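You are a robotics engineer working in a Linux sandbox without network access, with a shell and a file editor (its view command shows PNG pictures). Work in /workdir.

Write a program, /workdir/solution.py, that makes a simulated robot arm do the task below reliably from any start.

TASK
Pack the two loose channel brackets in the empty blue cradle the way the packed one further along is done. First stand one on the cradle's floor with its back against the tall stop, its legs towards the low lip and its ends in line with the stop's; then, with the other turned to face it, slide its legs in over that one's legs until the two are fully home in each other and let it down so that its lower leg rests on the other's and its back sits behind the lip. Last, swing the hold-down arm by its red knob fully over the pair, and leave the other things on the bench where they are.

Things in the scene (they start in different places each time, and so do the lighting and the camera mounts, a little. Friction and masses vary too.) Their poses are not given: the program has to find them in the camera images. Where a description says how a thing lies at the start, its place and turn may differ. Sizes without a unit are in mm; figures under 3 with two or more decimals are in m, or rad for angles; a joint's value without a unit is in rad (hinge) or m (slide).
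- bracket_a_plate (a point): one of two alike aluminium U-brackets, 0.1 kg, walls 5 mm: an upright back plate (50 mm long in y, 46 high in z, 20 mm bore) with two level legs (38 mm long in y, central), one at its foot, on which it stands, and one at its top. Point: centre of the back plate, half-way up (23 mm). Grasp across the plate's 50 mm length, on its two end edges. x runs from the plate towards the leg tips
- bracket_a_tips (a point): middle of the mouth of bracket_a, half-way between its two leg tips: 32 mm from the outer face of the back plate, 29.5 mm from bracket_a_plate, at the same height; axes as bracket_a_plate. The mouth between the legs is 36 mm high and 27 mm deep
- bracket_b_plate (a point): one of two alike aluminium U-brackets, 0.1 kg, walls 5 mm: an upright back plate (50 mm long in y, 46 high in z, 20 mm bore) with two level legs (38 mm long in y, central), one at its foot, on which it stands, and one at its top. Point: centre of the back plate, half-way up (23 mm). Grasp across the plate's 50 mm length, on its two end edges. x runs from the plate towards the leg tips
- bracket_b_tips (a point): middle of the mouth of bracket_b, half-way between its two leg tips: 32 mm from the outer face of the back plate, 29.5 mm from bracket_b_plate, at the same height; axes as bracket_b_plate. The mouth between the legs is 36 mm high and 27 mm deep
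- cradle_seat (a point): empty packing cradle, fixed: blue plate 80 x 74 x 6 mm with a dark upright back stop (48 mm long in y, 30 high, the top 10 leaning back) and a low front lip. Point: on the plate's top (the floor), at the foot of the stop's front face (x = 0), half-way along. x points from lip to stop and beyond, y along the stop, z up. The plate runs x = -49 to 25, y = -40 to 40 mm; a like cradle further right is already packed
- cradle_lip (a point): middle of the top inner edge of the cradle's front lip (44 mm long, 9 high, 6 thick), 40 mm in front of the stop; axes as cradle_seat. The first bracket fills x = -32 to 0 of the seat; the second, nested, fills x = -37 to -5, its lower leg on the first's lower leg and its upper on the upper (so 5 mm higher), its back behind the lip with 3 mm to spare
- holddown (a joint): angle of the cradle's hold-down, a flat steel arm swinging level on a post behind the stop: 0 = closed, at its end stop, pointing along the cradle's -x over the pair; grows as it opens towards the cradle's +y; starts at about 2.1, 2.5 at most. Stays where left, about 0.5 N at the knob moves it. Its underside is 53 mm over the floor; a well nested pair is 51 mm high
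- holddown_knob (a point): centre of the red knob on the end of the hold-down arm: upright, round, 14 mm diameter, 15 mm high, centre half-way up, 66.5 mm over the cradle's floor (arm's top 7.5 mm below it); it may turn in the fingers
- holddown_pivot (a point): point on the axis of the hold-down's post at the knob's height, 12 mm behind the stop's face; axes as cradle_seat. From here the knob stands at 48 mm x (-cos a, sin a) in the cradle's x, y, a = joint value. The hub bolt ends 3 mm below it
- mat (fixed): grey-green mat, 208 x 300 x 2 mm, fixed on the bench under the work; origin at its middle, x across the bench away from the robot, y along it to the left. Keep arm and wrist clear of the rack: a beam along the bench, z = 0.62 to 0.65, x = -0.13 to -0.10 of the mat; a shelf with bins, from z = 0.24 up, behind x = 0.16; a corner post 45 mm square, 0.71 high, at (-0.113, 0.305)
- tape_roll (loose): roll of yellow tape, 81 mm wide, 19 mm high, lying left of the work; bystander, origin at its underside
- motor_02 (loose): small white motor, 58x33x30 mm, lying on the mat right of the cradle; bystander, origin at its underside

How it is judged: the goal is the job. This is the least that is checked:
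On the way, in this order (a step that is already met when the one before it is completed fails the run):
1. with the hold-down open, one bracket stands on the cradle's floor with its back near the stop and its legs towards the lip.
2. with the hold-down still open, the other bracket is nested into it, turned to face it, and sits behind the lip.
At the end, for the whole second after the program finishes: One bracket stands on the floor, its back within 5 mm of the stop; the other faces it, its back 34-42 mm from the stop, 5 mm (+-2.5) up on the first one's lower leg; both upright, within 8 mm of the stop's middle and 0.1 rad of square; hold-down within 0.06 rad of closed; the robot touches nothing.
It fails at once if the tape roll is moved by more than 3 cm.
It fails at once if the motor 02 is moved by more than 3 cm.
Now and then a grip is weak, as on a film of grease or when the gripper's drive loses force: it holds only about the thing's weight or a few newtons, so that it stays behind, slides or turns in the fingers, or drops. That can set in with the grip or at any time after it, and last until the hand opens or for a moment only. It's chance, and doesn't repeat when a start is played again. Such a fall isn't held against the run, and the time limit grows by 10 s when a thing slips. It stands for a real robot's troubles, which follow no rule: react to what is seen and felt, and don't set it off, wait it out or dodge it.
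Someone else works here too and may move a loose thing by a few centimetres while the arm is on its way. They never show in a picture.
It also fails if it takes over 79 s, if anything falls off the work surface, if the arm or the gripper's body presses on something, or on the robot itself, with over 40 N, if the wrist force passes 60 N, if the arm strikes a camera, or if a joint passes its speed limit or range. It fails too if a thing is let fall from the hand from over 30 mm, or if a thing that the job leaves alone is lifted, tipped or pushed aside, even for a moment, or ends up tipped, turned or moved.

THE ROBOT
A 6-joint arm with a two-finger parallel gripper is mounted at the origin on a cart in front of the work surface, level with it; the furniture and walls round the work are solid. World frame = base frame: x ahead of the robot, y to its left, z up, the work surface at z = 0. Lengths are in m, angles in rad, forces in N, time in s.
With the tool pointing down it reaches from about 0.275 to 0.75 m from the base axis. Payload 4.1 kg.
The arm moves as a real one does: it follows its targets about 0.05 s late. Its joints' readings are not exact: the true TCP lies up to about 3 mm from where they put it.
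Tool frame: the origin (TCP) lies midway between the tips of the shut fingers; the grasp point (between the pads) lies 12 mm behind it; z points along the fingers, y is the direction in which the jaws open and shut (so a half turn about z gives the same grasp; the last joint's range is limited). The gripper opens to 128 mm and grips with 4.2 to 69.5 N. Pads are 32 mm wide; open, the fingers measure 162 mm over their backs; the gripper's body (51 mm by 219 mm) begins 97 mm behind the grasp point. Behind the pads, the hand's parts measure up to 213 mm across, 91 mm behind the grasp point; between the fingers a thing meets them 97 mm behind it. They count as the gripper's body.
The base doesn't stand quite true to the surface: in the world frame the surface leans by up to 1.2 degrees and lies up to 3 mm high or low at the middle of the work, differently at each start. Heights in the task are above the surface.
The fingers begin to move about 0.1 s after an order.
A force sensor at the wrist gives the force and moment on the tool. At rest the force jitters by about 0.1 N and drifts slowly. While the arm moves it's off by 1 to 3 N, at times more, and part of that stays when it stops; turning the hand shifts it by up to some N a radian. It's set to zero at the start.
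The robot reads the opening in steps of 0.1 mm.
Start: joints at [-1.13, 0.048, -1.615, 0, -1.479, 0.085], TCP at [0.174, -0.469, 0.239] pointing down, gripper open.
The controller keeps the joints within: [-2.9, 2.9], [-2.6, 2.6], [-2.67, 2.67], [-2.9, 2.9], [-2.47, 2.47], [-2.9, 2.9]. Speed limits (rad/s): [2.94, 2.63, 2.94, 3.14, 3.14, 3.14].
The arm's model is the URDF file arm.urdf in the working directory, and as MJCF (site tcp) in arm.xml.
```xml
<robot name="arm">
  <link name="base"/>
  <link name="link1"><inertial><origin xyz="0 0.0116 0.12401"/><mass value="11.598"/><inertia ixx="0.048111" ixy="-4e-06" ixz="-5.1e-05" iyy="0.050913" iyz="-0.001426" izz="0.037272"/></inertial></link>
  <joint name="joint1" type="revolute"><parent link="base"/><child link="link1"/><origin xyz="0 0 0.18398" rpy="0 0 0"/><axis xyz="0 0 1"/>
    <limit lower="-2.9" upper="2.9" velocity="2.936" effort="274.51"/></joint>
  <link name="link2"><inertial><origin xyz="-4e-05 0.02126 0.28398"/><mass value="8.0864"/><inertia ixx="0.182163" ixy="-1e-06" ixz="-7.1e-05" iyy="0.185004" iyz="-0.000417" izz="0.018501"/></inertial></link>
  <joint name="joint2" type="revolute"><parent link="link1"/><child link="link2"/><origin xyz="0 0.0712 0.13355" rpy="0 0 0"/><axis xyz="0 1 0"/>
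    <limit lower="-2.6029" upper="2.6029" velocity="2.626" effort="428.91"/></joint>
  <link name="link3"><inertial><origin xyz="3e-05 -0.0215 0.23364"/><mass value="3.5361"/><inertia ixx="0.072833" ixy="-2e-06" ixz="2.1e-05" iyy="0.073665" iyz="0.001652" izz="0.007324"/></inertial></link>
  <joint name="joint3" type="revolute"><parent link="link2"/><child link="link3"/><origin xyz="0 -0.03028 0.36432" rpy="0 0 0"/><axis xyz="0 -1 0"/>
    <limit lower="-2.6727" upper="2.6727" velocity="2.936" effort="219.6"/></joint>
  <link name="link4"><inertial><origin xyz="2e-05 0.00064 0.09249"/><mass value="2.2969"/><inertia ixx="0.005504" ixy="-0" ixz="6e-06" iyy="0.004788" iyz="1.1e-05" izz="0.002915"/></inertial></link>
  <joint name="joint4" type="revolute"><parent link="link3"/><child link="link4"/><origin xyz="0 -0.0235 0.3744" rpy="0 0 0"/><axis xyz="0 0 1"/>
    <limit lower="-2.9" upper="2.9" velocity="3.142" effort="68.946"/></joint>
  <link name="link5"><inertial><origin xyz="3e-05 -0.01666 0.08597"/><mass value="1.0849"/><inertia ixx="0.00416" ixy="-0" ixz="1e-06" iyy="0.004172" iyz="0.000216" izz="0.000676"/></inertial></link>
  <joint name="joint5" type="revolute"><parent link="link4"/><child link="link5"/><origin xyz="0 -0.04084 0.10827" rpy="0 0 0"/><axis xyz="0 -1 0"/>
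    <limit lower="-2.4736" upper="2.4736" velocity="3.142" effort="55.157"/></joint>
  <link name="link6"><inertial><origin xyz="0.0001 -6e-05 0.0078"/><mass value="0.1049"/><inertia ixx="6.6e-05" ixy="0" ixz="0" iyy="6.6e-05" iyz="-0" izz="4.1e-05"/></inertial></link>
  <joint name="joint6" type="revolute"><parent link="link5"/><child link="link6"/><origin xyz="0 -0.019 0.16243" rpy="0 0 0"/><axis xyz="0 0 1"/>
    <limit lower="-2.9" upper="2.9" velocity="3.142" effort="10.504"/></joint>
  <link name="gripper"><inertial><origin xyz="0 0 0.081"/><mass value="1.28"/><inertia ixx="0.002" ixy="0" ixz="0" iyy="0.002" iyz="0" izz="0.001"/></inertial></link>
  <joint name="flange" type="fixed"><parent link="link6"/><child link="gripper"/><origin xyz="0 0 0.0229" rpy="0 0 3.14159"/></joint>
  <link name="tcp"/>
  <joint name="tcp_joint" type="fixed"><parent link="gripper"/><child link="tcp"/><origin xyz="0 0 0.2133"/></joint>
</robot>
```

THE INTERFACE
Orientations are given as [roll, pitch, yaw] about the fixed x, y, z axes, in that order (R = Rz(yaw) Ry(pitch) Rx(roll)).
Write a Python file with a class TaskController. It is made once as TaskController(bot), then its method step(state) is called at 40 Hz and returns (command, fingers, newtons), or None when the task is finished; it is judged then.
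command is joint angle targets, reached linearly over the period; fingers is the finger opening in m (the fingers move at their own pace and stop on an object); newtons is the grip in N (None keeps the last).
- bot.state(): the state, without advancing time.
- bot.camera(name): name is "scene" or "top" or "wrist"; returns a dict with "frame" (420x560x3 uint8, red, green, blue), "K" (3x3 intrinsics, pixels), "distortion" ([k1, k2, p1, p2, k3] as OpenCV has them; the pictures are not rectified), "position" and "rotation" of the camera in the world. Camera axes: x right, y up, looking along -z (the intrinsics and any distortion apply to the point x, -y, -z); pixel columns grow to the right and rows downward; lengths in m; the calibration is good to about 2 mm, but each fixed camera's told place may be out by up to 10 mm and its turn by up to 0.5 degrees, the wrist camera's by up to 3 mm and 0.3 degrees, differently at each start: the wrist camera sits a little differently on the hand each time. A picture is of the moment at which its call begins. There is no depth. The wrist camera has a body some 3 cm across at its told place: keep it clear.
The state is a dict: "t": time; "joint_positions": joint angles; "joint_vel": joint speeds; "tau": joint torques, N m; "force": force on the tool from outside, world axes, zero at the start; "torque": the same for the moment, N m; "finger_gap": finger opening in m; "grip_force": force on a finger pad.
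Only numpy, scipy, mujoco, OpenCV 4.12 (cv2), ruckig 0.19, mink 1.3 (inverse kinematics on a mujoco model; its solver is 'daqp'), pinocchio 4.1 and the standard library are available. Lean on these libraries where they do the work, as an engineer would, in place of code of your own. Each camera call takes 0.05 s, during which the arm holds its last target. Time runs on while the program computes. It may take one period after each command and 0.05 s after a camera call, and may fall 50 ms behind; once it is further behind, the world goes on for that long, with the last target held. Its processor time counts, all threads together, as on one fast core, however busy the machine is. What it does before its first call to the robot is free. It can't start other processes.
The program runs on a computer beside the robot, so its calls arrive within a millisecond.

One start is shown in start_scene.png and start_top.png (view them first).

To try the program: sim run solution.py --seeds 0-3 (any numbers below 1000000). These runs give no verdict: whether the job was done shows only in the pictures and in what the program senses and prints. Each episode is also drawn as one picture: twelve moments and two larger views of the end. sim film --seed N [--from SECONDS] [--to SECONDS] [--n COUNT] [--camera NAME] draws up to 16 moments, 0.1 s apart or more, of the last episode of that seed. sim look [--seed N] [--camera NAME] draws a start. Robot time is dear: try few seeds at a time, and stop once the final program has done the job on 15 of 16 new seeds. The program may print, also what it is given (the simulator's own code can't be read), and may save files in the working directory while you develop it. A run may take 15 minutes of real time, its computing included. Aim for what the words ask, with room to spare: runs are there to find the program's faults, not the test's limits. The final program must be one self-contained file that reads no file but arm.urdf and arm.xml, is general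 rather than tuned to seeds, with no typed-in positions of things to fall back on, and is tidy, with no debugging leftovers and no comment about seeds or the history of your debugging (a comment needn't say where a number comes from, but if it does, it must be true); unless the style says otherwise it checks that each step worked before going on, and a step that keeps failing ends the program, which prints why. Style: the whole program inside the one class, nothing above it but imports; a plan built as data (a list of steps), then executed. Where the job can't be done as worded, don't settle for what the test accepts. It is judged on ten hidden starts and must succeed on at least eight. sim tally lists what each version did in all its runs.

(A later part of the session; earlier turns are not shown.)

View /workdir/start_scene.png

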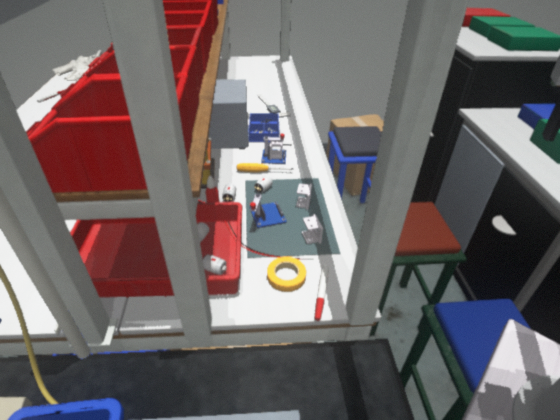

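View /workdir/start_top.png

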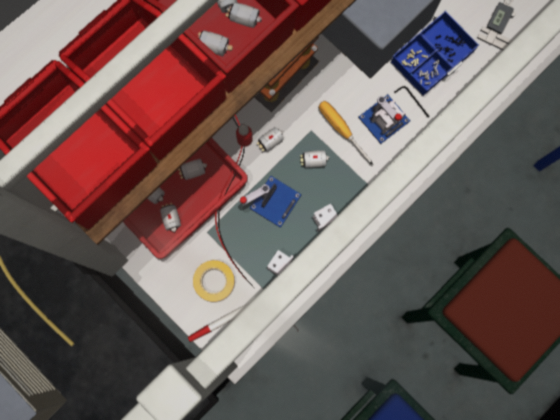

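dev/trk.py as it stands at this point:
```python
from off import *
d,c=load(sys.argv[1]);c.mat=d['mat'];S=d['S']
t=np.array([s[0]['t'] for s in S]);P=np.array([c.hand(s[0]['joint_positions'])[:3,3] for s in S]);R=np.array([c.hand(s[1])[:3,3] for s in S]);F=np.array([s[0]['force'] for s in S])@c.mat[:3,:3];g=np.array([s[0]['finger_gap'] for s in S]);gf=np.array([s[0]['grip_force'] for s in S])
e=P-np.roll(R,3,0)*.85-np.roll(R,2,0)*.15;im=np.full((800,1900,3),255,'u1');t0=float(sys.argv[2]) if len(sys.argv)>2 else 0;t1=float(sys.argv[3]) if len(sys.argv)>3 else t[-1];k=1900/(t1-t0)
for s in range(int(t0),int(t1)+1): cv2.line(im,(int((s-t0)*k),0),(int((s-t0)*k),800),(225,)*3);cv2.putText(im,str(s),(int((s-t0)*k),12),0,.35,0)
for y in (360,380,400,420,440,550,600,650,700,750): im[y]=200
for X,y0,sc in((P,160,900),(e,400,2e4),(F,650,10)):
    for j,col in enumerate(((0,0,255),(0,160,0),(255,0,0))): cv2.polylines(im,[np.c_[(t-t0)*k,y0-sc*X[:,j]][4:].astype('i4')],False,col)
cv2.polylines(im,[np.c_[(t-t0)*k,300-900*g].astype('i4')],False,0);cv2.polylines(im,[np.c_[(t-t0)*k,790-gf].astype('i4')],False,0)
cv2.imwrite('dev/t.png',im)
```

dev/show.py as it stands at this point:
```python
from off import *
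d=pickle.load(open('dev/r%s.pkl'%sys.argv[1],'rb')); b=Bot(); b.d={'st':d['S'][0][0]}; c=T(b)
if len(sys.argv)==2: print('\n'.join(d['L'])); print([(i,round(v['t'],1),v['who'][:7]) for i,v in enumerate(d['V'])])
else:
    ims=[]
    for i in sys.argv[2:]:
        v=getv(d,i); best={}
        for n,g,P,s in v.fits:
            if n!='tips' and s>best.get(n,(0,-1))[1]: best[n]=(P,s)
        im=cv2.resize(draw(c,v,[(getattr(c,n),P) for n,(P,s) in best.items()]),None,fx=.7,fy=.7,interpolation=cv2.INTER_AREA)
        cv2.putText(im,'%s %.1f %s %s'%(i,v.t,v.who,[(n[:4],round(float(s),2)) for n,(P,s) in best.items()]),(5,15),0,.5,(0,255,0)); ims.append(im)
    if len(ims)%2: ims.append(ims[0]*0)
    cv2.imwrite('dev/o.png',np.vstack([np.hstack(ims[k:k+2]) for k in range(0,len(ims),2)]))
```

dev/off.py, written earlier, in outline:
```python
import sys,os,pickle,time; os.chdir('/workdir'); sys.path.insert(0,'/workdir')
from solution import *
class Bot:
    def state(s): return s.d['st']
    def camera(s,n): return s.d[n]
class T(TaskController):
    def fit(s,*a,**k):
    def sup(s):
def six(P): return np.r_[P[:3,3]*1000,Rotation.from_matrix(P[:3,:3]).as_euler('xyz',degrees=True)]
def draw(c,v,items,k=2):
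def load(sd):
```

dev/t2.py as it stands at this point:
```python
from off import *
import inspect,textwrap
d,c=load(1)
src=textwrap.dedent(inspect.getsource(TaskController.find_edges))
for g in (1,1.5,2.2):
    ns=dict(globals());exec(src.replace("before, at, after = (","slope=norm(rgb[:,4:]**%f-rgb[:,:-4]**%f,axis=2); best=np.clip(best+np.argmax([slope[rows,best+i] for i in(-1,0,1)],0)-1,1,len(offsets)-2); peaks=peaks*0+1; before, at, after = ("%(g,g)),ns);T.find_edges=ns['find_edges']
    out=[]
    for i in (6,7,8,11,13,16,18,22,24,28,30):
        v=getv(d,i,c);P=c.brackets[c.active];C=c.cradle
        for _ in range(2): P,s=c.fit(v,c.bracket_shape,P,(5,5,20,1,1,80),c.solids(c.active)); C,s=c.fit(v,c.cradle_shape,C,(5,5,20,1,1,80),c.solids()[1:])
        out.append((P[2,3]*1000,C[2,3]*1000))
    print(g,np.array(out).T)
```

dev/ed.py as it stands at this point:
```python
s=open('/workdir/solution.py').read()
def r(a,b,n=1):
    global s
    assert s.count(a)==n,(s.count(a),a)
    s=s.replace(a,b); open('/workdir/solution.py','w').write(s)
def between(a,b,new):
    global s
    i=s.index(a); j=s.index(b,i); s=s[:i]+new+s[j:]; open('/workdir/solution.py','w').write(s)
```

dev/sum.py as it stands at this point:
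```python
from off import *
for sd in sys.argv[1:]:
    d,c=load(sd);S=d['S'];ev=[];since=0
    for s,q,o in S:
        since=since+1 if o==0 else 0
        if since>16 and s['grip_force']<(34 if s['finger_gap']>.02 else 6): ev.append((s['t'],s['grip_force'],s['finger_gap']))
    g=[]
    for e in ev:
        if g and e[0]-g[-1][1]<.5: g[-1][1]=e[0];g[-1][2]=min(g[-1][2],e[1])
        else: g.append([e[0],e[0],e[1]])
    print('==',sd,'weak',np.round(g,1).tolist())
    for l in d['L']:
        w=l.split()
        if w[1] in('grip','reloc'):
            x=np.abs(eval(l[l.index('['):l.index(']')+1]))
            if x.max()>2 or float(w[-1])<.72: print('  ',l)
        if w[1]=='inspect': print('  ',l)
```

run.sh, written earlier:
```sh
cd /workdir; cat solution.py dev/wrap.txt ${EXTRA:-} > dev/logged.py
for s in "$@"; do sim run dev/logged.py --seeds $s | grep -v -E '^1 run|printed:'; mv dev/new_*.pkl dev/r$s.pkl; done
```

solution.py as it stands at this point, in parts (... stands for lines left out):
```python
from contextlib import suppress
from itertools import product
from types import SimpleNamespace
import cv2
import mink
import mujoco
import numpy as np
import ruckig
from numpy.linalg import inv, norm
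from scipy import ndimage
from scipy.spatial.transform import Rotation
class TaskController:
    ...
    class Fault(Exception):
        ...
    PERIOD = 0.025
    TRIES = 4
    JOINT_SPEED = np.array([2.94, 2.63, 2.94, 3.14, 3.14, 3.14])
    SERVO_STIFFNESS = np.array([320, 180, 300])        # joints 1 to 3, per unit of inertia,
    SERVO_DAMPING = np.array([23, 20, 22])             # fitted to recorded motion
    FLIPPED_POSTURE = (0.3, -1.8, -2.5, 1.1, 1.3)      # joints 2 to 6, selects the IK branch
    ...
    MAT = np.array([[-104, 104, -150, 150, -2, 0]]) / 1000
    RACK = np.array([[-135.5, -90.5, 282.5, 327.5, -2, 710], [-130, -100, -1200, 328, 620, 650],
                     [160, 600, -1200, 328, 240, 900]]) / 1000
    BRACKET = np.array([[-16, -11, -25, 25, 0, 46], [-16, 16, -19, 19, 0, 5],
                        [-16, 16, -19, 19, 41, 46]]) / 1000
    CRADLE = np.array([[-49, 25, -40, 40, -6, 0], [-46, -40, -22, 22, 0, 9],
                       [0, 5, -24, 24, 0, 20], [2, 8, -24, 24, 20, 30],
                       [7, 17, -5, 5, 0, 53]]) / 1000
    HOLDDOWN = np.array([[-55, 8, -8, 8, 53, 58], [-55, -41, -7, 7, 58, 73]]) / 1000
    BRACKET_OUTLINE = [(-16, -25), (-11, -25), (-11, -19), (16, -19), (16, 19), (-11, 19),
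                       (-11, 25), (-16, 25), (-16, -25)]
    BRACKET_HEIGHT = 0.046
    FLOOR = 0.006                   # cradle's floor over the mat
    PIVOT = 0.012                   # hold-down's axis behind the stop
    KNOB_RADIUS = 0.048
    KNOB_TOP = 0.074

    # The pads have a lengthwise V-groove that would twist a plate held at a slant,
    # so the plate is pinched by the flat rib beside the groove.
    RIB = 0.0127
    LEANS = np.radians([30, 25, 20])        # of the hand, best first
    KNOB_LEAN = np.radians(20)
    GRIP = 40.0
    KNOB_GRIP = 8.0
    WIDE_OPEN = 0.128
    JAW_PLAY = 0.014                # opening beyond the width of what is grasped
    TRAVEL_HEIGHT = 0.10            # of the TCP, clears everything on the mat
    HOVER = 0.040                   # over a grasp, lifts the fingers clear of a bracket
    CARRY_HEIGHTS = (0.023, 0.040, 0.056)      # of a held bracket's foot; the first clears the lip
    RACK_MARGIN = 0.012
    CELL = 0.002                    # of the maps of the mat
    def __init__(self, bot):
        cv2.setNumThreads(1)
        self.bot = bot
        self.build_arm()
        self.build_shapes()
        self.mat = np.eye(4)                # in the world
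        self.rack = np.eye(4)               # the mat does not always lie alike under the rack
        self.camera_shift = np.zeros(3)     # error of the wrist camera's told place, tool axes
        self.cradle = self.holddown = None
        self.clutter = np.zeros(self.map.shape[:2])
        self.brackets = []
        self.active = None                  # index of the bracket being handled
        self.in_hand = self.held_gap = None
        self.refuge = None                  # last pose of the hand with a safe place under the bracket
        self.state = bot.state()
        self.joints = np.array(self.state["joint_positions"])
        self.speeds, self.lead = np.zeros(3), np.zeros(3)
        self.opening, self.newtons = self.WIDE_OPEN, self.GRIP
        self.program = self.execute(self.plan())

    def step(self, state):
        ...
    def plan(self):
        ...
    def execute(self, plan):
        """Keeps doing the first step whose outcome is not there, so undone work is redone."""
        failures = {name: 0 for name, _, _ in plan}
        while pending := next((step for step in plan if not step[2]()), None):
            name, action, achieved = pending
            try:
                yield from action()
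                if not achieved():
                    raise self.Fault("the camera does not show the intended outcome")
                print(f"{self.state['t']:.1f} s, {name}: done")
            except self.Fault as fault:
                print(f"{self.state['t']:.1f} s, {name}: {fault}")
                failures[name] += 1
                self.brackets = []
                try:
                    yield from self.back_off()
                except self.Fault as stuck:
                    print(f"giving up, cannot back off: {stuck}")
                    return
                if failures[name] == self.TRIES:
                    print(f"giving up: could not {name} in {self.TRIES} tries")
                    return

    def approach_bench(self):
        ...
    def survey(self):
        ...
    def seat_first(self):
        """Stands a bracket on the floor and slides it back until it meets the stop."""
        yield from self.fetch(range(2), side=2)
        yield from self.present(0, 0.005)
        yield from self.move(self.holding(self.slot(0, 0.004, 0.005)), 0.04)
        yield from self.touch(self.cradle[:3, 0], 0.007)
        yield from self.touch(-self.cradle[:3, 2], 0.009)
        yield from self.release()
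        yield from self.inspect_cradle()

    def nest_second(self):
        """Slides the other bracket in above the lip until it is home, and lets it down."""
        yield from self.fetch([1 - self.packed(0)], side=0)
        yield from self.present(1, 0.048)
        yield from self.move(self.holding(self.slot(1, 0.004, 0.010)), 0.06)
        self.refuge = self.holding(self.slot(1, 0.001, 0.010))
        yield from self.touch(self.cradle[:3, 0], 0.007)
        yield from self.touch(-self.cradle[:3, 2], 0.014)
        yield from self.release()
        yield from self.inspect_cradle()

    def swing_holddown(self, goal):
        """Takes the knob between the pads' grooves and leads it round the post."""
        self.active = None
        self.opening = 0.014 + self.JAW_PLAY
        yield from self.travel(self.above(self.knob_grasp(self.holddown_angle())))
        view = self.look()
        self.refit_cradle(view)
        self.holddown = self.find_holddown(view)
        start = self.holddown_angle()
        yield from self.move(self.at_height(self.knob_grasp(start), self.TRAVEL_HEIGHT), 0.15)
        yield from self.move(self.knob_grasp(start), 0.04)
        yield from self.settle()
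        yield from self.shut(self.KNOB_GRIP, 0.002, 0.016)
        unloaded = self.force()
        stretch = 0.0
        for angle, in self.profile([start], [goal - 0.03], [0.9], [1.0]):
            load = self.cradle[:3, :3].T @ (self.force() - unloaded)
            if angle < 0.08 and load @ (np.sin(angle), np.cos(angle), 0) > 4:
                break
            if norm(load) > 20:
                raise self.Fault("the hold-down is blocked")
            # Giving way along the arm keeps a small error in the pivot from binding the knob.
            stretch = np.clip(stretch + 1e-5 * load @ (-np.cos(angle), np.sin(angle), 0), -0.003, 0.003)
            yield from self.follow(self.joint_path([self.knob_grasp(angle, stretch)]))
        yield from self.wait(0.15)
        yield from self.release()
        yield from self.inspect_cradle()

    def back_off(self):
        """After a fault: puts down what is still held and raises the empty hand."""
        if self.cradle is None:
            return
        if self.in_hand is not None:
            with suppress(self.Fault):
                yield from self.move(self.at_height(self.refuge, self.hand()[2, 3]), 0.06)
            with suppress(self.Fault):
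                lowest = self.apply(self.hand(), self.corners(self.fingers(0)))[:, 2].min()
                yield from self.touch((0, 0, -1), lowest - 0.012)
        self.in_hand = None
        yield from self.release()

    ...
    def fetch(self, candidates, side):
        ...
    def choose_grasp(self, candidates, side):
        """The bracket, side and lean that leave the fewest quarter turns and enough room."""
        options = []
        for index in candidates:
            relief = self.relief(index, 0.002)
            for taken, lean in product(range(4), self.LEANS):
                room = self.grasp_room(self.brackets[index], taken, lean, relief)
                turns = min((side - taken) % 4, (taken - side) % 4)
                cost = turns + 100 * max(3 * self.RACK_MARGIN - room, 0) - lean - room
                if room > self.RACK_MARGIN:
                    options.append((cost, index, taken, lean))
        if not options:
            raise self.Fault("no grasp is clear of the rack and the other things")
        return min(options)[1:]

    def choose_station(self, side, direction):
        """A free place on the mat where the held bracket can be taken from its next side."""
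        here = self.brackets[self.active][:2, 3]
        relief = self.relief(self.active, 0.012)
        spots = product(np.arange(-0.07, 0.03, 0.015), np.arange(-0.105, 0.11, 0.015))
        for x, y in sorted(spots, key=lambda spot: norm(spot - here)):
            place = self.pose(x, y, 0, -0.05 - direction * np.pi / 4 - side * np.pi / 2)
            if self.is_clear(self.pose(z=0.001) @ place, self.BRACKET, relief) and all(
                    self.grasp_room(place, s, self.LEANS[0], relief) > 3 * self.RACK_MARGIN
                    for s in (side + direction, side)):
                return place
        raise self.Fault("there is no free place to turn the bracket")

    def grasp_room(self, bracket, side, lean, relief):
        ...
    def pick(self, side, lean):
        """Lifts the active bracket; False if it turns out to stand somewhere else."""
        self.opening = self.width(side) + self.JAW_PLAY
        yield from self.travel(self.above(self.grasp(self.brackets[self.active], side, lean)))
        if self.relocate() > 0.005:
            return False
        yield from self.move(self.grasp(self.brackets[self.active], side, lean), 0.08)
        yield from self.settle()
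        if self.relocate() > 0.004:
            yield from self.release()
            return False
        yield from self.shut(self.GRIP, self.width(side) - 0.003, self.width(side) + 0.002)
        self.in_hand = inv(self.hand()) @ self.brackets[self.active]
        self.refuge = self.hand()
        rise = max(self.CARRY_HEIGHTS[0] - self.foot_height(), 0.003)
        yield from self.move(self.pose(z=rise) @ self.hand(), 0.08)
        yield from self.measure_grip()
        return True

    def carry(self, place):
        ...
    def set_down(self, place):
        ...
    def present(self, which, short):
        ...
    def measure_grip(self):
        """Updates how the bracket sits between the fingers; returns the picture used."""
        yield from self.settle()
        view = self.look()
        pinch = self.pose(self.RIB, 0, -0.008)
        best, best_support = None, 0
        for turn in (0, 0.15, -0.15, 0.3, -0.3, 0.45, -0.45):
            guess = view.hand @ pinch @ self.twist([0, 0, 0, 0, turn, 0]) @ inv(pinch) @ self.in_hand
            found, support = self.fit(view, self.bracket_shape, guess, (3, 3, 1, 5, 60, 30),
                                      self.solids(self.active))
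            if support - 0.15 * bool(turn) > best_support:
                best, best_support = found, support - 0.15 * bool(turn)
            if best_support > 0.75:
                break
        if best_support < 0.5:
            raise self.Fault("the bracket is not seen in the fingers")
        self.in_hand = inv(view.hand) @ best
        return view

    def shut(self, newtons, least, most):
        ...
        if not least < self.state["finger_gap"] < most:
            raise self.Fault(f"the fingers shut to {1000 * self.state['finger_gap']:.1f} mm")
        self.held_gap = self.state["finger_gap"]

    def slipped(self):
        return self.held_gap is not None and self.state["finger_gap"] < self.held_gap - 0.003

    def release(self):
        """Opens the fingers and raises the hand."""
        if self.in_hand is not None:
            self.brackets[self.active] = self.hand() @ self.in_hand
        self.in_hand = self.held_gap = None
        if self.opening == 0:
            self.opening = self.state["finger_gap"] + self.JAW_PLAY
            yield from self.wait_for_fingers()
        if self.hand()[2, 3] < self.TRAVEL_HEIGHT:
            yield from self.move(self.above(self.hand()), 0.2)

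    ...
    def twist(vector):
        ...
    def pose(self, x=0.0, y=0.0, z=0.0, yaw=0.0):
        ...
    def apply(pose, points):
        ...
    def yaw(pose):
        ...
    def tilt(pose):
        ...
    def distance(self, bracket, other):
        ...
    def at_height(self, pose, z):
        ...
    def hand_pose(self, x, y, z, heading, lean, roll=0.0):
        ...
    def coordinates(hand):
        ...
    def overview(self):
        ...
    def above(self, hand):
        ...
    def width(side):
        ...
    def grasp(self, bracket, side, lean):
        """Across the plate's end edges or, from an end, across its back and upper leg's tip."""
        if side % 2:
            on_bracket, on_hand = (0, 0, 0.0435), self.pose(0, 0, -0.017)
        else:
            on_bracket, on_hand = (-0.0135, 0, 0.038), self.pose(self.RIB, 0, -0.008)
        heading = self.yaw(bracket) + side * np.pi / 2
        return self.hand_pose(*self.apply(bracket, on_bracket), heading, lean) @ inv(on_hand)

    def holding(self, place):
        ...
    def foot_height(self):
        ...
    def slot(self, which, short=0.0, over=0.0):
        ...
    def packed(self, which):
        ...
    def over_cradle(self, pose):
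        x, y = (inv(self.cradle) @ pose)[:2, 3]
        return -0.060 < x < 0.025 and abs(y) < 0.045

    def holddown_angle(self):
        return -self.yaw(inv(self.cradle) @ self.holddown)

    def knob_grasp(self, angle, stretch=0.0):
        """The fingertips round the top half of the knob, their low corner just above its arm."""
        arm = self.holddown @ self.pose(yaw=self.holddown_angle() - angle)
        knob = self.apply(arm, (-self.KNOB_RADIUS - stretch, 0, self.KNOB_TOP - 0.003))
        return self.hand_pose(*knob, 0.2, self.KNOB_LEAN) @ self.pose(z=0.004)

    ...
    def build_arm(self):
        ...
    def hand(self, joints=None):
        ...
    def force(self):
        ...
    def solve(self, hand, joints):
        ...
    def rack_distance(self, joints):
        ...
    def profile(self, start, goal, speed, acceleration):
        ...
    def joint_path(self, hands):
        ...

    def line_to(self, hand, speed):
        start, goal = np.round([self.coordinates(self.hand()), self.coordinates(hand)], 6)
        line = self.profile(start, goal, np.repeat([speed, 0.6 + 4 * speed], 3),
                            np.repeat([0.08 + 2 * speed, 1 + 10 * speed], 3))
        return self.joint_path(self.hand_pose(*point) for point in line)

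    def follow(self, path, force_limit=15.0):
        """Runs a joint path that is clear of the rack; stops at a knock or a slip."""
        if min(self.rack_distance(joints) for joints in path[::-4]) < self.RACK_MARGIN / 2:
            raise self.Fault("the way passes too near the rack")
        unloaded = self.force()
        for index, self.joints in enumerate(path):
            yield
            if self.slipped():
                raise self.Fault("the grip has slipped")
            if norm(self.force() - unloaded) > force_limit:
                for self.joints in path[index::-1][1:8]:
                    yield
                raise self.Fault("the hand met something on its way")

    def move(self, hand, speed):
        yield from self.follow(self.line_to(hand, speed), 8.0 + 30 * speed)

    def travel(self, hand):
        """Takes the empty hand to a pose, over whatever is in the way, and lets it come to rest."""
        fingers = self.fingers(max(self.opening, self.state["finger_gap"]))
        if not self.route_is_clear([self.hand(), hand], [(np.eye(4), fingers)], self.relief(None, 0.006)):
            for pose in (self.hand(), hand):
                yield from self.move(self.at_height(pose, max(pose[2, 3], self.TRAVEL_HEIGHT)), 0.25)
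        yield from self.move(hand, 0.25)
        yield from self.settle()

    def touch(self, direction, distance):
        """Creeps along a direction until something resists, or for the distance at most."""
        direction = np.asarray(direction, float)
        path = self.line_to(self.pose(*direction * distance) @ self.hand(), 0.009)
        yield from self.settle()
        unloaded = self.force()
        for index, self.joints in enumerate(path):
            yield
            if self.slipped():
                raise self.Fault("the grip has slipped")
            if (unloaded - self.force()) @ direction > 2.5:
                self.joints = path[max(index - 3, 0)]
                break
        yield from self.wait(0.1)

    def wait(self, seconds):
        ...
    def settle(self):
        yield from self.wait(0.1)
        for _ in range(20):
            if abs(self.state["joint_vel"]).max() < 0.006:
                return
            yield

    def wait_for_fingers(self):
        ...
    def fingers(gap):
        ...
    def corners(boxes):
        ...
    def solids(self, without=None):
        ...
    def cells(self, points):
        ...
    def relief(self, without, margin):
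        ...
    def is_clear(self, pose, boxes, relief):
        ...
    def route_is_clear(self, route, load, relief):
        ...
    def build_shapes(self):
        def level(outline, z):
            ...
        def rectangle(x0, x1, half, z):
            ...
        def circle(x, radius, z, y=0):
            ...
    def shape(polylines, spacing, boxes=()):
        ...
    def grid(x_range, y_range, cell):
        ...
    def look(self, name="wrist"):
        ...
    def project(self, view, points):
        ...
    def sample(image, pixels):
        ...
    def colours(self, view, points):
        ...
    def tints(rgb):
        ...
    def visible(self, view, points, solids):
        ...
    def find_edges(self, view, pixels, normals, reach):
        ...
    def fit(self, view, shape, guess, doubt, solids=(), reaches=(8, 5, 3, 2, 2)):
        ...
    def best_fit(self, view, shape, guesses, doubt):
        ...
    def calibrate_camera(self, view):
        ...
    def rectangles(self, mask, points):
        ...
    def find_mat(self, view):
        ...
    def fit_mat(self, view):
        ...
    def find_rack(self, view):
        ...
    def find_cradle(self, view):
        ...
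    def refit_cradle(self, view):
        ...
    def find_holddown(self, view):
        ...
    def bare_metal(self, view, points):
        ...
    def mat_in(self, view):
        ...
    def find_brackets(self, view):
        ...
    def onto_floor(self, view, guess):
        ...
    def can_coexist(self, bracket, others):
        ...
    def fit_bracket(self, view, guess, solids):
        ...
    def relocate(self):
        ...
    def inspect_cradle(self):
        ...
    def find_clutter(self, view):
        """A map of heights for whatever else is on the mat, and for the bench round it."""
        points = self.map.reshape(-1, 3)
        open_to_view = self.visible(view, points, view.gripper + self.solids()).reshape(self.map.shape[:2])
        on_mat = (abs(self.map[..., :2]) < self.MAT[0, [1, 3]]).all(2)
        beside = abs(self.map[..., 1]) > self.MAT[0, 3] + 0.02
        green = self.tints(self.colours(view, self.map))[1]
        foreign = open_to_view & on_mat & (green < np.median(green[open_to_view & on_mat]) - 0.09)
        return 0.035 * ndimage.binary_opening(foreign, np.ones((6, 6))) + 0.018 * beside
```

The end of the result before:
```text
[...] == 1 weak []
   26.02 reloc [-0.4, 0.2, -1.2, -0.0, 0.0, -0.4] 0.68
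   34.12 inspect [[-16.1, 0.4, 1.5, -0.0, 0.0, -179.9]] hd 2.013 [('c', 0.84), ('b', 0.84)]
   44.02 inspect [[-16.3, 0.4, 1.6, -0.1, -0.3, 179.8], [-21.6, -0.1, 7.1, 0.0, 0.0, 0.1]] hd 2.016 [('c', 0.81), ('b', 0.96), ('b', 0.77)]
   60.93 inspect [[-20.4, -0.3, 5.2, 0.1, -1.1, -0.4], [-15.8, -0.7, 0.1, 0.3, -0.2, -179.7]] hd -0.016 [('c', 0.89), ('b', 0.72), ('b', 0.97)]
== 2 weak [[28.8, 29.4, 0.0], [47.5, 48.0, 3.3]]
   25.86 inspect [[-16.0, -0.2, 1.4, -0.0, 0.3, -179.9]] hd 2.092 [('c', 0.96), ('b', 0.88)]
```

```bash
cd /workdir; python dev/trk.py 1 44 62; python dev/show.py 2 | tail -22; sim film --seed 1 --from 47 --to 50 --n 6 --camera wrist
```

View /workdir/dev/t.png

View /workdir/pics/part_4_1.png

```text
27.13 reloc [-0.8, 0.3, 0.0, -0.0, 0.0, 0.0] 0.93
28.33 reloc [-0.0, 0.1, 0.0, 0.0, 0.0, 0.1] 0.95
28.78 shut 0.04917 40.0 [-0.8 -0.2  3.2]
33.06 survey [[-33.5, 109.3, 0.0, -0.0, 0.0, 75.5], [44.5, 35.8, 6.1, 0.0, -0.7, 169.0]] 2.13 post [ 0.377  0.027 -0.   ] [32.0, -4.3, -2.0, -0.2, 0.8, 0.8]
34.99 reloc [0.3, 0.7, 0.0, 0.0, -0.0, 0.1] 0.88
36.19 reloc [0.2, -0.0, -0.0, 0.0, -0.0, 0.0] 0.88
36.64 shut 0.031588 40.0 [-2.2  0.9  8. ]
37.62 grip [-0.1, 0.3, 0.0, -0.0, 0.1, -0.1] 0.84
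40.57 touch [ 0  0 -1] went 22.1 peak 14.6 [-0.  -0.1  0.3]
43.89 survey [[-33.4, 109.3, 0.0, -0.0, 0.0, 75.3], [44.5, 35.8, 6.1, 0.1, -0.7, 168.9]] 2.14 post [ 0.377  0.027 -0.   ] [32.0, -4.3, -2.0, -0.2, 0.8, 0.8]
45.83 reloc [0.3, 0.7, 0.0, 0.0, -0.0, 0.1] 0.86
47.03 reloc [0.1, 0.1, 0.0, 0.0, -0.0, 0.0] 0.89
47.48 shut 0.031886 16.8 [-0.1  0.7  1.5]
48.46 grip [0.1, 1.8, -0.1, -0.0, -0.3, -0.0] 0.72
50.03 touch [ 0  0 -1] went 9.8 peak 13.4 [-0.1 -0.1  0.4]
53.33 survey [[-33.9, 109.5, 0.0, -0.0, 0.0, 74.9], [44.6, 35.8, 6.1, 0.1, -0.6, 168.9]] 2.13 post [ 0.377  0.027 -0.   ] [32.0, -4.3, -2.0, -0.2, 0.8, 0.8]
55.08 reloc [0.3, 0.7, 0.0, 0.0, -0.0, 0.2] 0.85
56.27 reloc [0.1, 0.1, 0.0, 0.0, -0.0, -0.0] 0.91
56.73 shut 0.031588 40.0 [-1.8  0.9  8.1]
57.70 grip [0.0, 0.2, 0.0, -0.0, 0.1, -0.2] 0.81
60.65 touch [ 0  0 -1] went 22.1 peak 14.8 [ 0.1 -0.5  0.7]
[(0, 0.0, 'approac'), (1, 2.7, 'approac'), (2, 4.2, 'approac'), (3, 4.2, 'approac'), (4, 4.2, 'approac'), (5, 5.0, 'survey'), (6, 7.4, 'relocat'), (7, 8.6, 'relocat'), (8, 10.0, 'measure'), (9, 12.5, 'measure'), (10, 17.7, 'relocat'), (11, 18.9, 'relocat'), (12, 20.3, 'measure'), (13, 21.9, 'measure'), (14, 25.9, 'inspect'), (15, 27.1, 'relocat'), (16, 28.3, 'relocat'), (17, 33.1, 'survey'), (18, 35.0, 'relocat'), (19, 36.2, 'relocat'), (20, 37.6, 'measure'), (21, 43.9, 'survey'), (22, 45.8, 'relocat'), (23, 47.0, 'relocat'), (24, 48.5, 'measure'), (25, 53.3, 'survey'), (26, 55.1, 'relocat'), (27, 56.3, 'relocat'), (28, 57.7, 'measure')]
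picture: /workdir/pics/part_4_1.png
```

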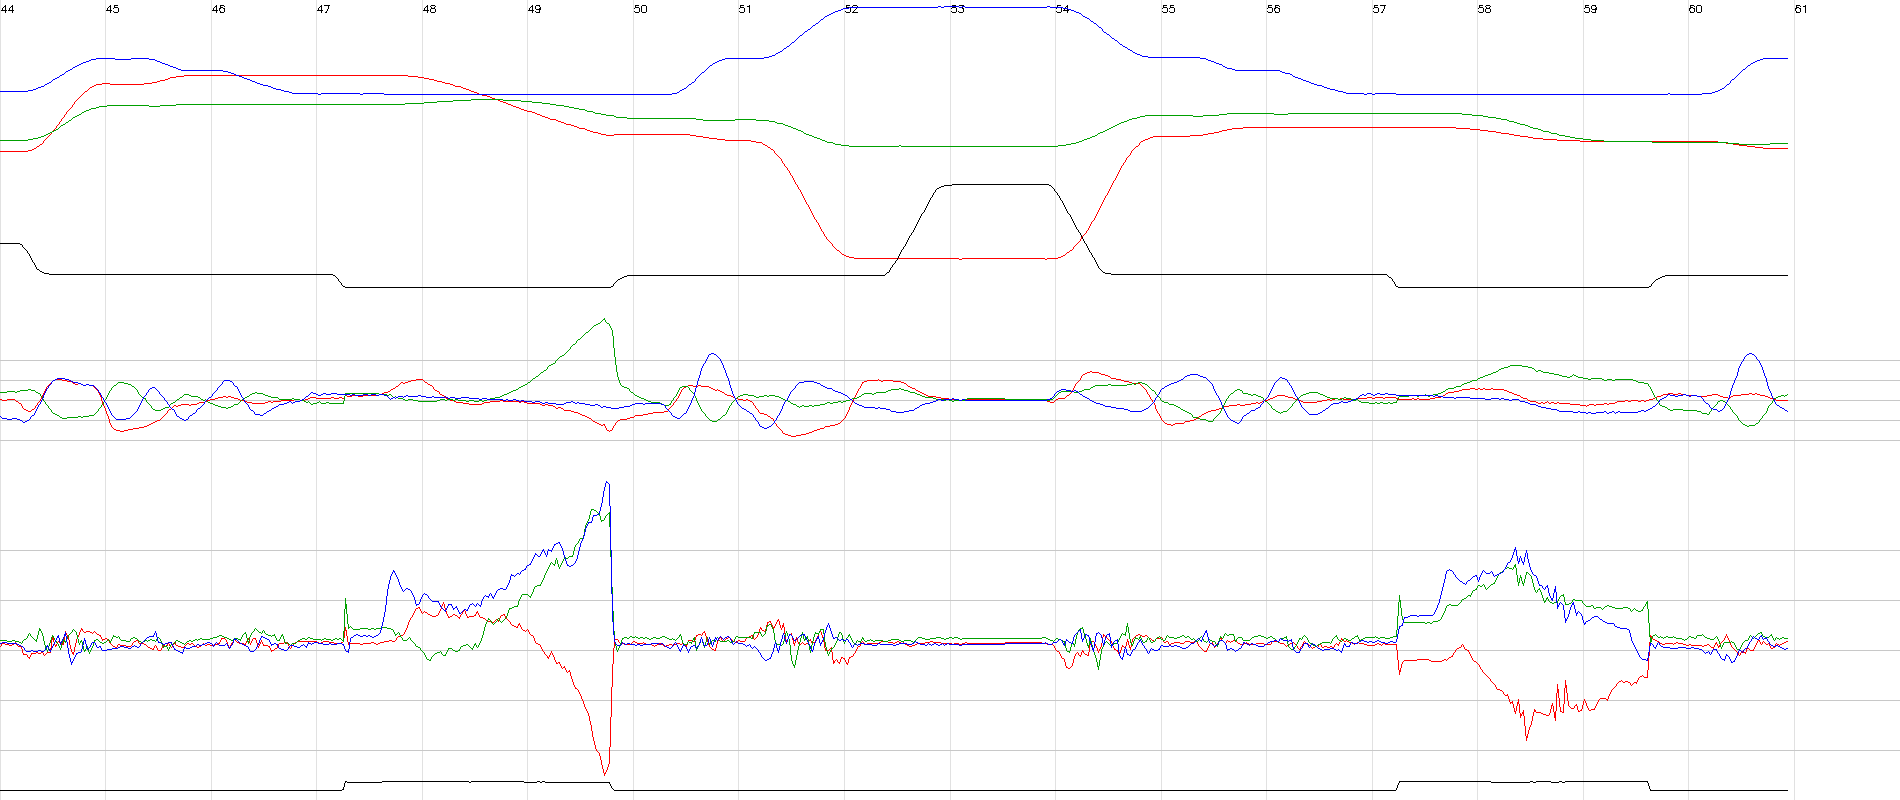

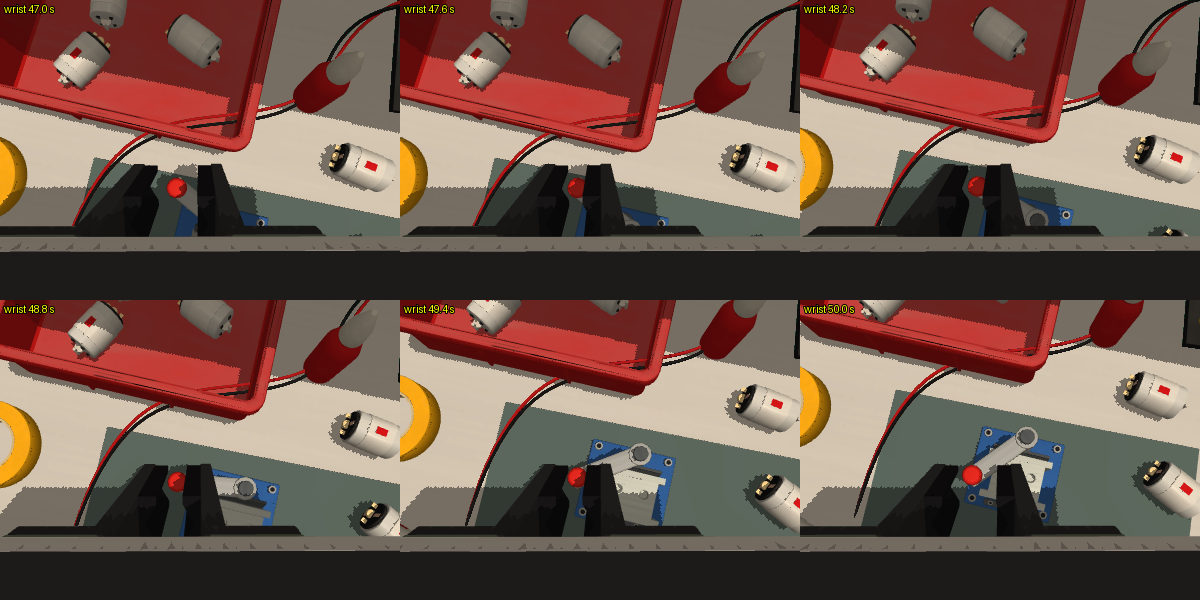

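```bash
cd /workdir; sim film --seed 2 --from 28.7 --to 29.8 --n 12 --camera wrist; cat > dev/t2.py <<'E'
from off import *
np.set_printoptions(precision=2)
d,c=load(2);v=getv(d,20,c);c.rack=c.pose(.032,-.004)
for s,q,o in d['S']:
    if 28.5<s['t']<29.6: print('%.2f %.1f %.1f'%(s['t'],s['finger_gap']*1e3,s['grip_force']),end=' | ')
    if s['t']<37.6: c.joints=q
c.held_gap=.032;p=c.choose_station(3,1);print(six(p))
mv=c.move
def m(h,s): print('move',c.coordinates(c.hand()),c.coordinates(h),c.joints,c.solve(h,c.joints));q=c.joints;[print(q:=c.solve(c.hand_pose(*x),q if q is not None else c.joints)) for x in np.linspace(c.coordinates(c.hand()),c.coordinates(h),8)];c.joints=c.line_to(h,s)[-1];yield
c.move=m;list(c.carry(p))
E
python dev/t2.py 2>&1 | tail -32
```

View /workdir/pics/part_5_2.png

```text
picture: /workdir/pics/part_5_2.png
28.51 62.4 0.0 | 28.53 59.5 0.0 | 28.56 55.4 0.0 | 28.58 51.0 0.0 | 28.61 49.2 40.1 | 28.63 49.2 40.0 | 28.66 49.2 40.0 | 28.68 49.2 40.0 | 28.71 49.2 40.0 | 28.73 49.2 40.0 | 28.76 49.2 40.0 | 28.78 49.2 40.0 | 28.81 49.5 20.3 | 28.83 49.6 15.9 | 28.86 49.6 14.6 | 28.88 49.6 14.2 | 28.91 49.6 14.1 | 28.93 49.6 14.0 | 28.96 49.6 14.0 | 28.98 49.6 14.0 | 29.01 49.6 14.0 | 29.03 49.6 14.0 | 29.06 49.6 14.0 | 29.08 49.6 14.0 | 29.11 49.6 14.0 | 29.13 49.6 14.0 | 29.16 49.6 14.0 | 29.18 49.6 14.0 | 29.21 49.6 14.0 | 29.23 49.6 14.0 | 29.26 49.6 14.0 | 29.28 49.6 14.0 | 29.31 49.3 13.9 | 29.33 47.5 10.9 | 29.36 37.1 0.0 | 29.38 26.5 4.8 | 29.41 16.2 0.3 | 29.43 9.7 5.1 | 29.46 6.0 21.7 | 29.48 4.6 35.1 | 29.51 4.5 35.4 | 29.53 4.5 35.6 | 29.56 4.5 35.8 | 29.58 4.5 36.0 | [-40.    75.     0.     0.     0.    42.14]
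move [-0.03  0.11  0.05 -0.25  0.35 -0.  ] [-0.04  0.07  0.05 -0.84  0.35 -0.  ] [-0.48  0.1  -2.08 -2.71  0.82  1.87] None
[-0.48  0.1  -2.08 -2.71  0.82  1.87]
[-0.47  0.09 -2.09 -2.73  0.79  1.96]
[-0.46  0.08 -2.09 -2.75  0.76  2.07]
[-0.45  0.08 -2.1  -2.78  0.73  2.18]
[-0.44  0.07 -2.1  -2.81  0.71  2.29]
[-0.43  0.07 -2.1  -2.85  0.69  2.41]
[-0.41  0.07 -2.09 -2.89  0.68  2.54]
None
Traceback (most recent call last):
  File "/workdir/dev/t2.py", line 10, in <module>
    c.move=m;list(c.carry(p))
             ~~~~^^^^^^^^^^^^
  File "/workdir/solution.py", line 326, in carry
    yield from self.move(hand, 0.15)
  File "/workdir/dev/t2.py", line 9, in m
    def m(h,s): print('move',c.coordinates(c.hand()),c.coordinates(h),c.joints,c.solve(h,c.joints));q=c.joints;[print(q:=c.solve(c.hand_pose(*x),q if q is not None else c.joints)) for x in np.linspace(c.coordinates(c.hand()),c.coordinates(h),8)];c.joints=c.line_to(h,s)[-1];yield
                                                                                                                                                                                                                                                               ~~~~~~~~~^^^^^
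  File "/workdir/solution.py", line 570, in line_to
    return self.joint_path(self.hand_pose(*point) for point in line)
           ~~~~~~~~~~~~~~~^^^^^^^^^^^^^^^^^^^^^^^^^^^^^^^^^^^^^^^^^^
  File "/workdir/solution.py", line 561, in joint_path
    raise self.Fault("the way is out of the arm's reach")
solution.TaskController.Fault: the way is out of the arm's reach
```

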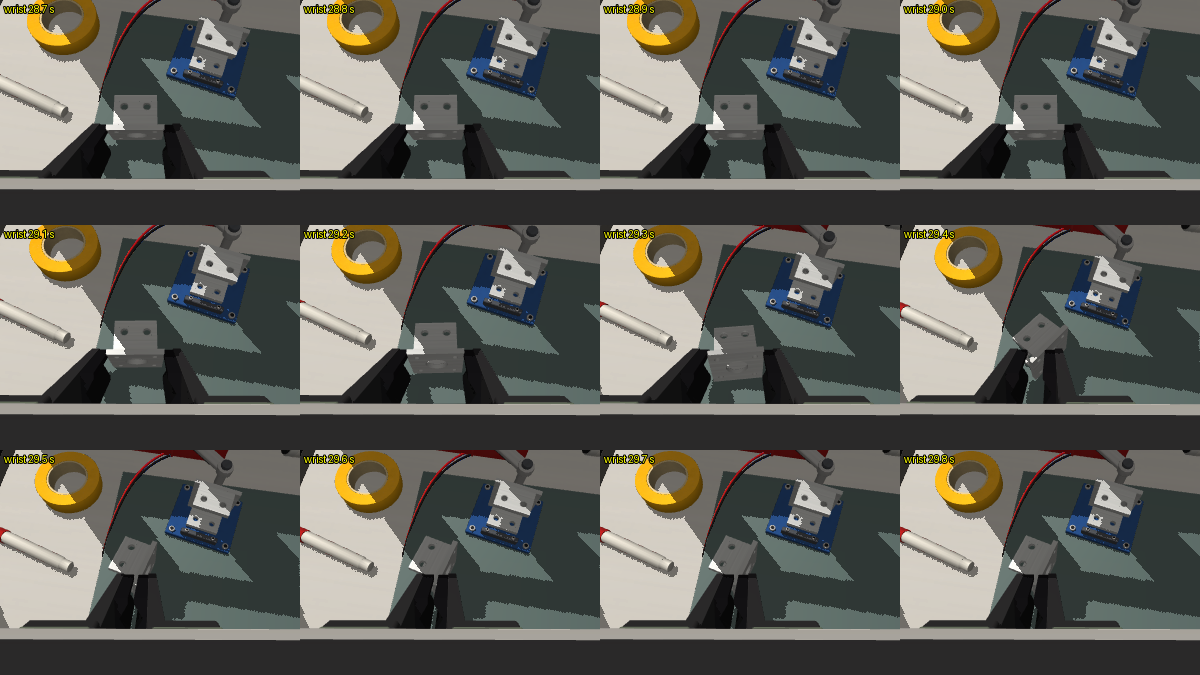

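```bash
cd /workdir/dev; python - <<'E'
from ed import *
between("    # The pads have a lengthwise","    LEANS =","    PINCH = (0.0075, 0, -0.012)             # point of the tool that is brought onto the plate\n")
r("pinch = self.pose(self.RIB, 0, -0.008)","pinch = self.pose(*self.PINCH)")
r('''            on_bracket, on_hand = (-0.0135, 0, 0.038), self.pose(self.RIB, 0, -0.008)''','''            # From the legs' side the fingertips have to stay above the stop.
            on_bracket, on_hand = (-0.0135, 0, 0.042 if side % 4 else 0.038), self.pose(*self.PINCH)''')
r("0.018 * beside","0.015 * beside")
r("KNOB_GRIP = 8.0","KNOB_GRIP = 5.0")
r("    KNOB_RADIUS = 0.048\n","    KNOB_REACH = 0.048\n    KNOB_WIDTH = 0.014\n")
r("KNOB_RADIUS","KNOB_REACH",3)
r("self.opening = 0.014 + self.JAW_PLAY","self.opening = self.KNOB_WIDTH + self.JAW_PLAY")
r("between the pads' grooves and leads","lightly and leads")
between("        yield from self.shut(self.KNOB_GRIP","        yield from self.release()",'''        yield from self.shut(self.KNOB_WIDTH, self.KNOB_GRIP)
        give = np.zeros(2)
        for angle, in self.profile([start], [max(goal, min(start, 0.1))], [1.0], [1.5]):
            load = self.cradle[:3, :3].T @ (self.force() - unloaded)
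            if norm(load) > 20:
                raise self.Fault("the hold-down is blocked")
            # The knob rolls between the pads, so the hand gives way outwards and upwards.
            give += 3e-5 * load @ (-np.cos(angle), np.sin(angle), 0), 4e-6 * load[2]
            yield from self.follow(self.joint_path([self.knob_grasp(angle, *give)]))
        if goal == 0:
            yield from self.touch(-self.cradle[:3, 1], 0.012)
''')
r('''        yield from self.shut(self.KNOB_WIDTH''','''        unloaded = self.force()
        yield from self.shut(self.KNOB_WIDTH''')
r("angle, stretch=0.0):","angle, outwards=0.0, upwards=0.0):")
r("- stretch, 0, self.KNOB_TOP - 0.003)","- outwards, 0, self.KNOB_TOP - 0.003 + upwards)")
r("self.shut(self.GRIP, self.width(side) - 0.003, self.width(side) + 0.002)","self.shut(self.width(side), self.GRIP)")
between("    def shut(","    def release",'''    def shut(self, width, newtons):
        """Grips a thing, with so little spare travel that the fingers cannot flick it if it slips."""
        self.opening, self.newtons = width - 0.006, newtons
        yield from self.wait_for_fingers()
        self.held_gap = self.state["finger_gap"]
        if abs(self.held_gap - width) > 0.003:
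            raise self.Fault(f"the fingers shut to {1000 * self.held_gap:.1f} mm")

    def slipped(self):
        return self.held_gap is not None and self.state["finger_gap"] < self.held_gap - 0.0025

    def grip_is_weak(self):
        return self.in_hand is not None and self.state["grip_force"] < 0.8 * self.newtons

''')
between("        self.in_hand = self.held_gap = None\n        if self.opening == 0","        if self.hand()[2, 3] < self.TRAVEL",'''        if self.held_gap is not None:
            self.opening = self.held_gap + self.JAW_PLAY
            self.in_hand = self.held_gap = None
            yield from self.wait_for_fingers()
''')
r('''        unloaded = self.force()
        for index, self.joints in enumerate(path):
            yield
            if self.slipped():
                raise self.Fault("the grip has slipped")
            if norm''','''        unloaded = self.force()
        for index, self.joints in enumerate(path):
            yield
            if self.slipped():
                raise self.Fault("the grip has slipped")
            if needs_grip and index < 0.35 * len(path) and self.grip_is_weak():
                raise self.Fault("the grip has gone weak")
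            if norm''')
r('''path, force_limit=15.0):
        """Runs a joint path that is clear of the rack; stops at a knock or a slip."""''','''path, force_limit=15.0, needs_grip=False):
        """Runs a joint path that is clear of the rack; stops at a knock or a slip.

        A move that needs a firm grip is also broken off if the grip weakens early on; later
        its end is the nearest safe place.
        """''')
r('''    def move(self, hand, speed):
        yield from self.follow(self.line_to(hand, speed), 8.0 + 30 * speed)''','''    def move(self, hand, speed, needs_grip=False):
        yield from self.follow(self.line_to(hand, speed), 8.0 + 30 * speed, needs_grip)''')
r("self.pose(z=rise) @ self.hand(), 0.08)","self.pose(z=rise) @ self.hand(), 0.1, needs_grip=True)")
r("yield from self.move(hand, 0.15)\n","yield from self.move(hand, 0.15, needs_grip=True)\n")
r("self.slot(1, 0.004, 0.010)), 0.06)","self.slot(1, 0.004, 0.010)), 0.06, needs_grip=True)")
between("    def back_off","    # ---",'''    def recover(self):
        """After a fault: puts down what is still held, raises the hand and looks again."""
        was_holding = self.in_hand is not None
        if was_holding and not self.slipped():
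            with suppress(self.Fault):
                yield from self.move(self.at_height(self.refuge, self.hand()[2, 3]), 0.08)
            with suppress(self.Fault):
                lowest = self.apply(self.hand(), self.corners(self.fingers(0)))[:, 2].min()
                yield from self.touch((0, 0, -1), lowest - 0.012, 0.014)
        yield from self.release()
        if was_holding:
            with suppress(self.Fault):
                yield from self.settle()
                self.relocate()
                if self.over_cradle(self.brackets[self.active]):
                    yield from self.inspect_cradle()
                return
        self.brackets = []

''')
r('''                self.brackets = []
                try:
                    yield from self.back_off()''','''                try:
                    yield from self.recover()''')
r("cannot back off:","the hand is stuck:")
r("if failures[name] == self.TRIES:","if failures[name] >= self.TRIES and not achieved():")
r("TRIES = 4","TRIES = 5")
between("        relief = self.relief(self.active, 0.012)","        raise self.Fault(\"there is no free",'''        spots = sorted(product(np.arange(-0.07, 0.03, 0.015), np.arange(-0.105, 0.11, 0.015)),
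                       key=lambda spot: norm(spot - here))
        grasps = ((side + direction, self.LEANS[0]), (side, self.coordinates(self.hand())[4]))
        for margin, room in ((0.012, 3 * self.RACK_MARGIN), (0.006, 1.5 * self.RACK_MARGIN)):
            relief = self.relief(self.active, margin)
            for x, y in spots:
                place = self.pose(x, y, 0, -direction * np.pi / 4 - side * np.pi / 2)
                if self.is_clear(self.pose(z=0.001) @ place, self.BRACKET, relief) and all(
                        self.grasp_room(place, *grasp, relief) > room for grasp in grasps):
                    return place
''')
r("100 * max(3 * self.RACK_MARGIN - room, 0)","100 * max(2.5 * self.RACK_MARGIN - room, 0)")
r('''.max() < 0.006:''','''.max() < 0.015:''')
r('''0.009)
        yield from self.release()
''','''0.009)
        yield from self.release()
        self.brackets[self.active] = self.slot(0)
''')
r('''[:3, 2], 0.014)
        yield from self.release()
''','''[:3, 2], 0.014)
        yield from self.release()
        self.brackets[self.active] = self.slot(1)
''')
r("direction, distance):","direction, distance, speed=0.009):")
r("@ self.hand(), 0.009)\n","@ self.hand(), speed)\n")
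E
cd ..; bash dev/run.sh 2 5 6; python dev/sum.py 2 5 6; python dev/trk.py 5
```

```text
seed 2: ran (56.94 s, 3.47 s of it while the program computed)
  peaks (forces smoothed over 0.04 s; joint_speed as a share of its limit): {'wrist_N': 9.76, 'joint_speed': 0.6}
    4.2 s, go to the bench: done
    5.0 s, find the brackets: done
    25.0 s, seat the first bracket: done
    35.0 s, nest the second bracket: done
    36.1 s, close the hold-down: the cradle is not clear in the picture
    38.6 s, find the brackets: done
    40.9 s, close the hold-down: the cradle is not clear in the picture
    43.5 s, find the brackets: done
    45.8 s, close the hold-down: the cradle is not clear in the picture
    48.3 s, find the brackets: done
    50.6 s, close the hold-down: the cradle is not clear in the picture
    53.1 s, find the brackets: done
    55.4 s, close the hold-down: the cradle is not clear in the picture
    giving up: could not close the hold-down in 5 tries
seed 2 drawn, picture: /workdir/pics/film_24_2.png
seed 5: ran (64.03 s, 2.81 s of it while the program computed)
  peaks (forces smoothed over 0.04 s; joint_speed as a share of its limit): {'wrist_N': 8.45, 'joint_speed': 0.6}
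    4.2 s, go to the bench: done
    5.0 s, find the brackets: done
    33.1 s, seat the first bracket: done
    43.1 s, nest the second bracket: done
    44.2 s, close the hold-down: the cradle is not clear in the picture
    46.7 s, find the brackets: done
    48.7 s, close the hold-down: the cradle is not clear in the picture
    51.2 s, find the brackets: done
    53.3 s, close the hold-down: the cradle is not clear in the picture
    55.8 s, find the brackets: done
    57.8 s, close the hold-down: the cradle is not clear in the picture
    60.3 s, find the brackets: done
    62.4 s, close the hold-down: the cradle is not clear in the picture
    giving up: could not close the hold-down in 5 tries
seed 5 drawn, picture: /workdir/pics/film_25_5.png
seed 6: ran (61.74 s, 1.22 s of it while the program computed)
  peaks (forces smoothed over 0.04 s; joint_speed as a share of its limit): {'wrist_N': 9.91, 'joint_speed': 0.61}
    4.2 s, go to the bench: done
    5.0 s, find the brackets: done
    18.5 s, seat the first bracket: the grip has gone weak
    41.0 s, seat the first bracket: done
    51.1 s, nest the second bracket: done
    60.1 s, close the hold-down: done
seed 6 drawn, picture: /workdir/pics/film_26_6.png
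== 2 weak []
   24.96 inspect [[-15.8, -0.2, 0.1, 0.0, 0.0, -179.8]] hd 2.096 [('c', 0.99), ('b', 0.8)]
   34.96 inspect [[-15.7, -0.2, 0.3, -0.0, 0.1, 179.8], [-20.9, -0.4, 5.3, -0.1, -0.0, -0.1]] hd 2.092 [('c', 0.85), ('b', 0.98), ('b', 0.74)]
== 5 weak []
   33.11 inspect [[-15.8, 0.1, 0.2, -0.3, -0.0, -179.8]] hd 2.068 [('c', 0.9), ('b', 0.96)]
   36.93 grip [-3.6, -0.0, -0.6, 0.0, 4.3, 0.2] 0.84
   43.06 inspect [[-15.7, -0.0, 0.4, -0.4, -0.2, -179.6], [-20.7, 0.1, 5.2, 0.3, 0.0, 0.3]] hd 2.067 [('c', 0.81), ('b', 0.98), ('b', 0.73)]
== 6 weak []
   9.42 grip [-3.9, -0.2, -1.3, -0.0, 4.9, 0.0] 0.96
   15.79 reloc [1.2, 1.1, -2.1, 0.0, 0.0, 0.0] 0.87
   22.74 reloc [0.0, 0.2, 8.7, -0.0, 0.4, -0.3] 0.87
   40.97 inspect [[-15.5, 0.1, 0.2, -0.1, -0.4, -179.9]] hd 1.960 [('c', 0.89), ('b', 0.87)]
   51.09 inspect [[-15.8, 0.0, 0.4, -0.0, -0.7, 179.9], [-20.8, -0.3, 5.3, 0.2, 0.3, -0.2]] hd 1.963 [('c', 0.92), ('b', 0.95), ('b', 0.77)]
   60.07 inspect [[-14.2, -0.3, 0.4, 0.7, -2.7, 179.6], [-21.0, -0.3, 5.4, 0.1, -2.5, -0.2]] hd -0.003 [('c', 0.91), ('b', 0.66), ('b', 0.54)]
```

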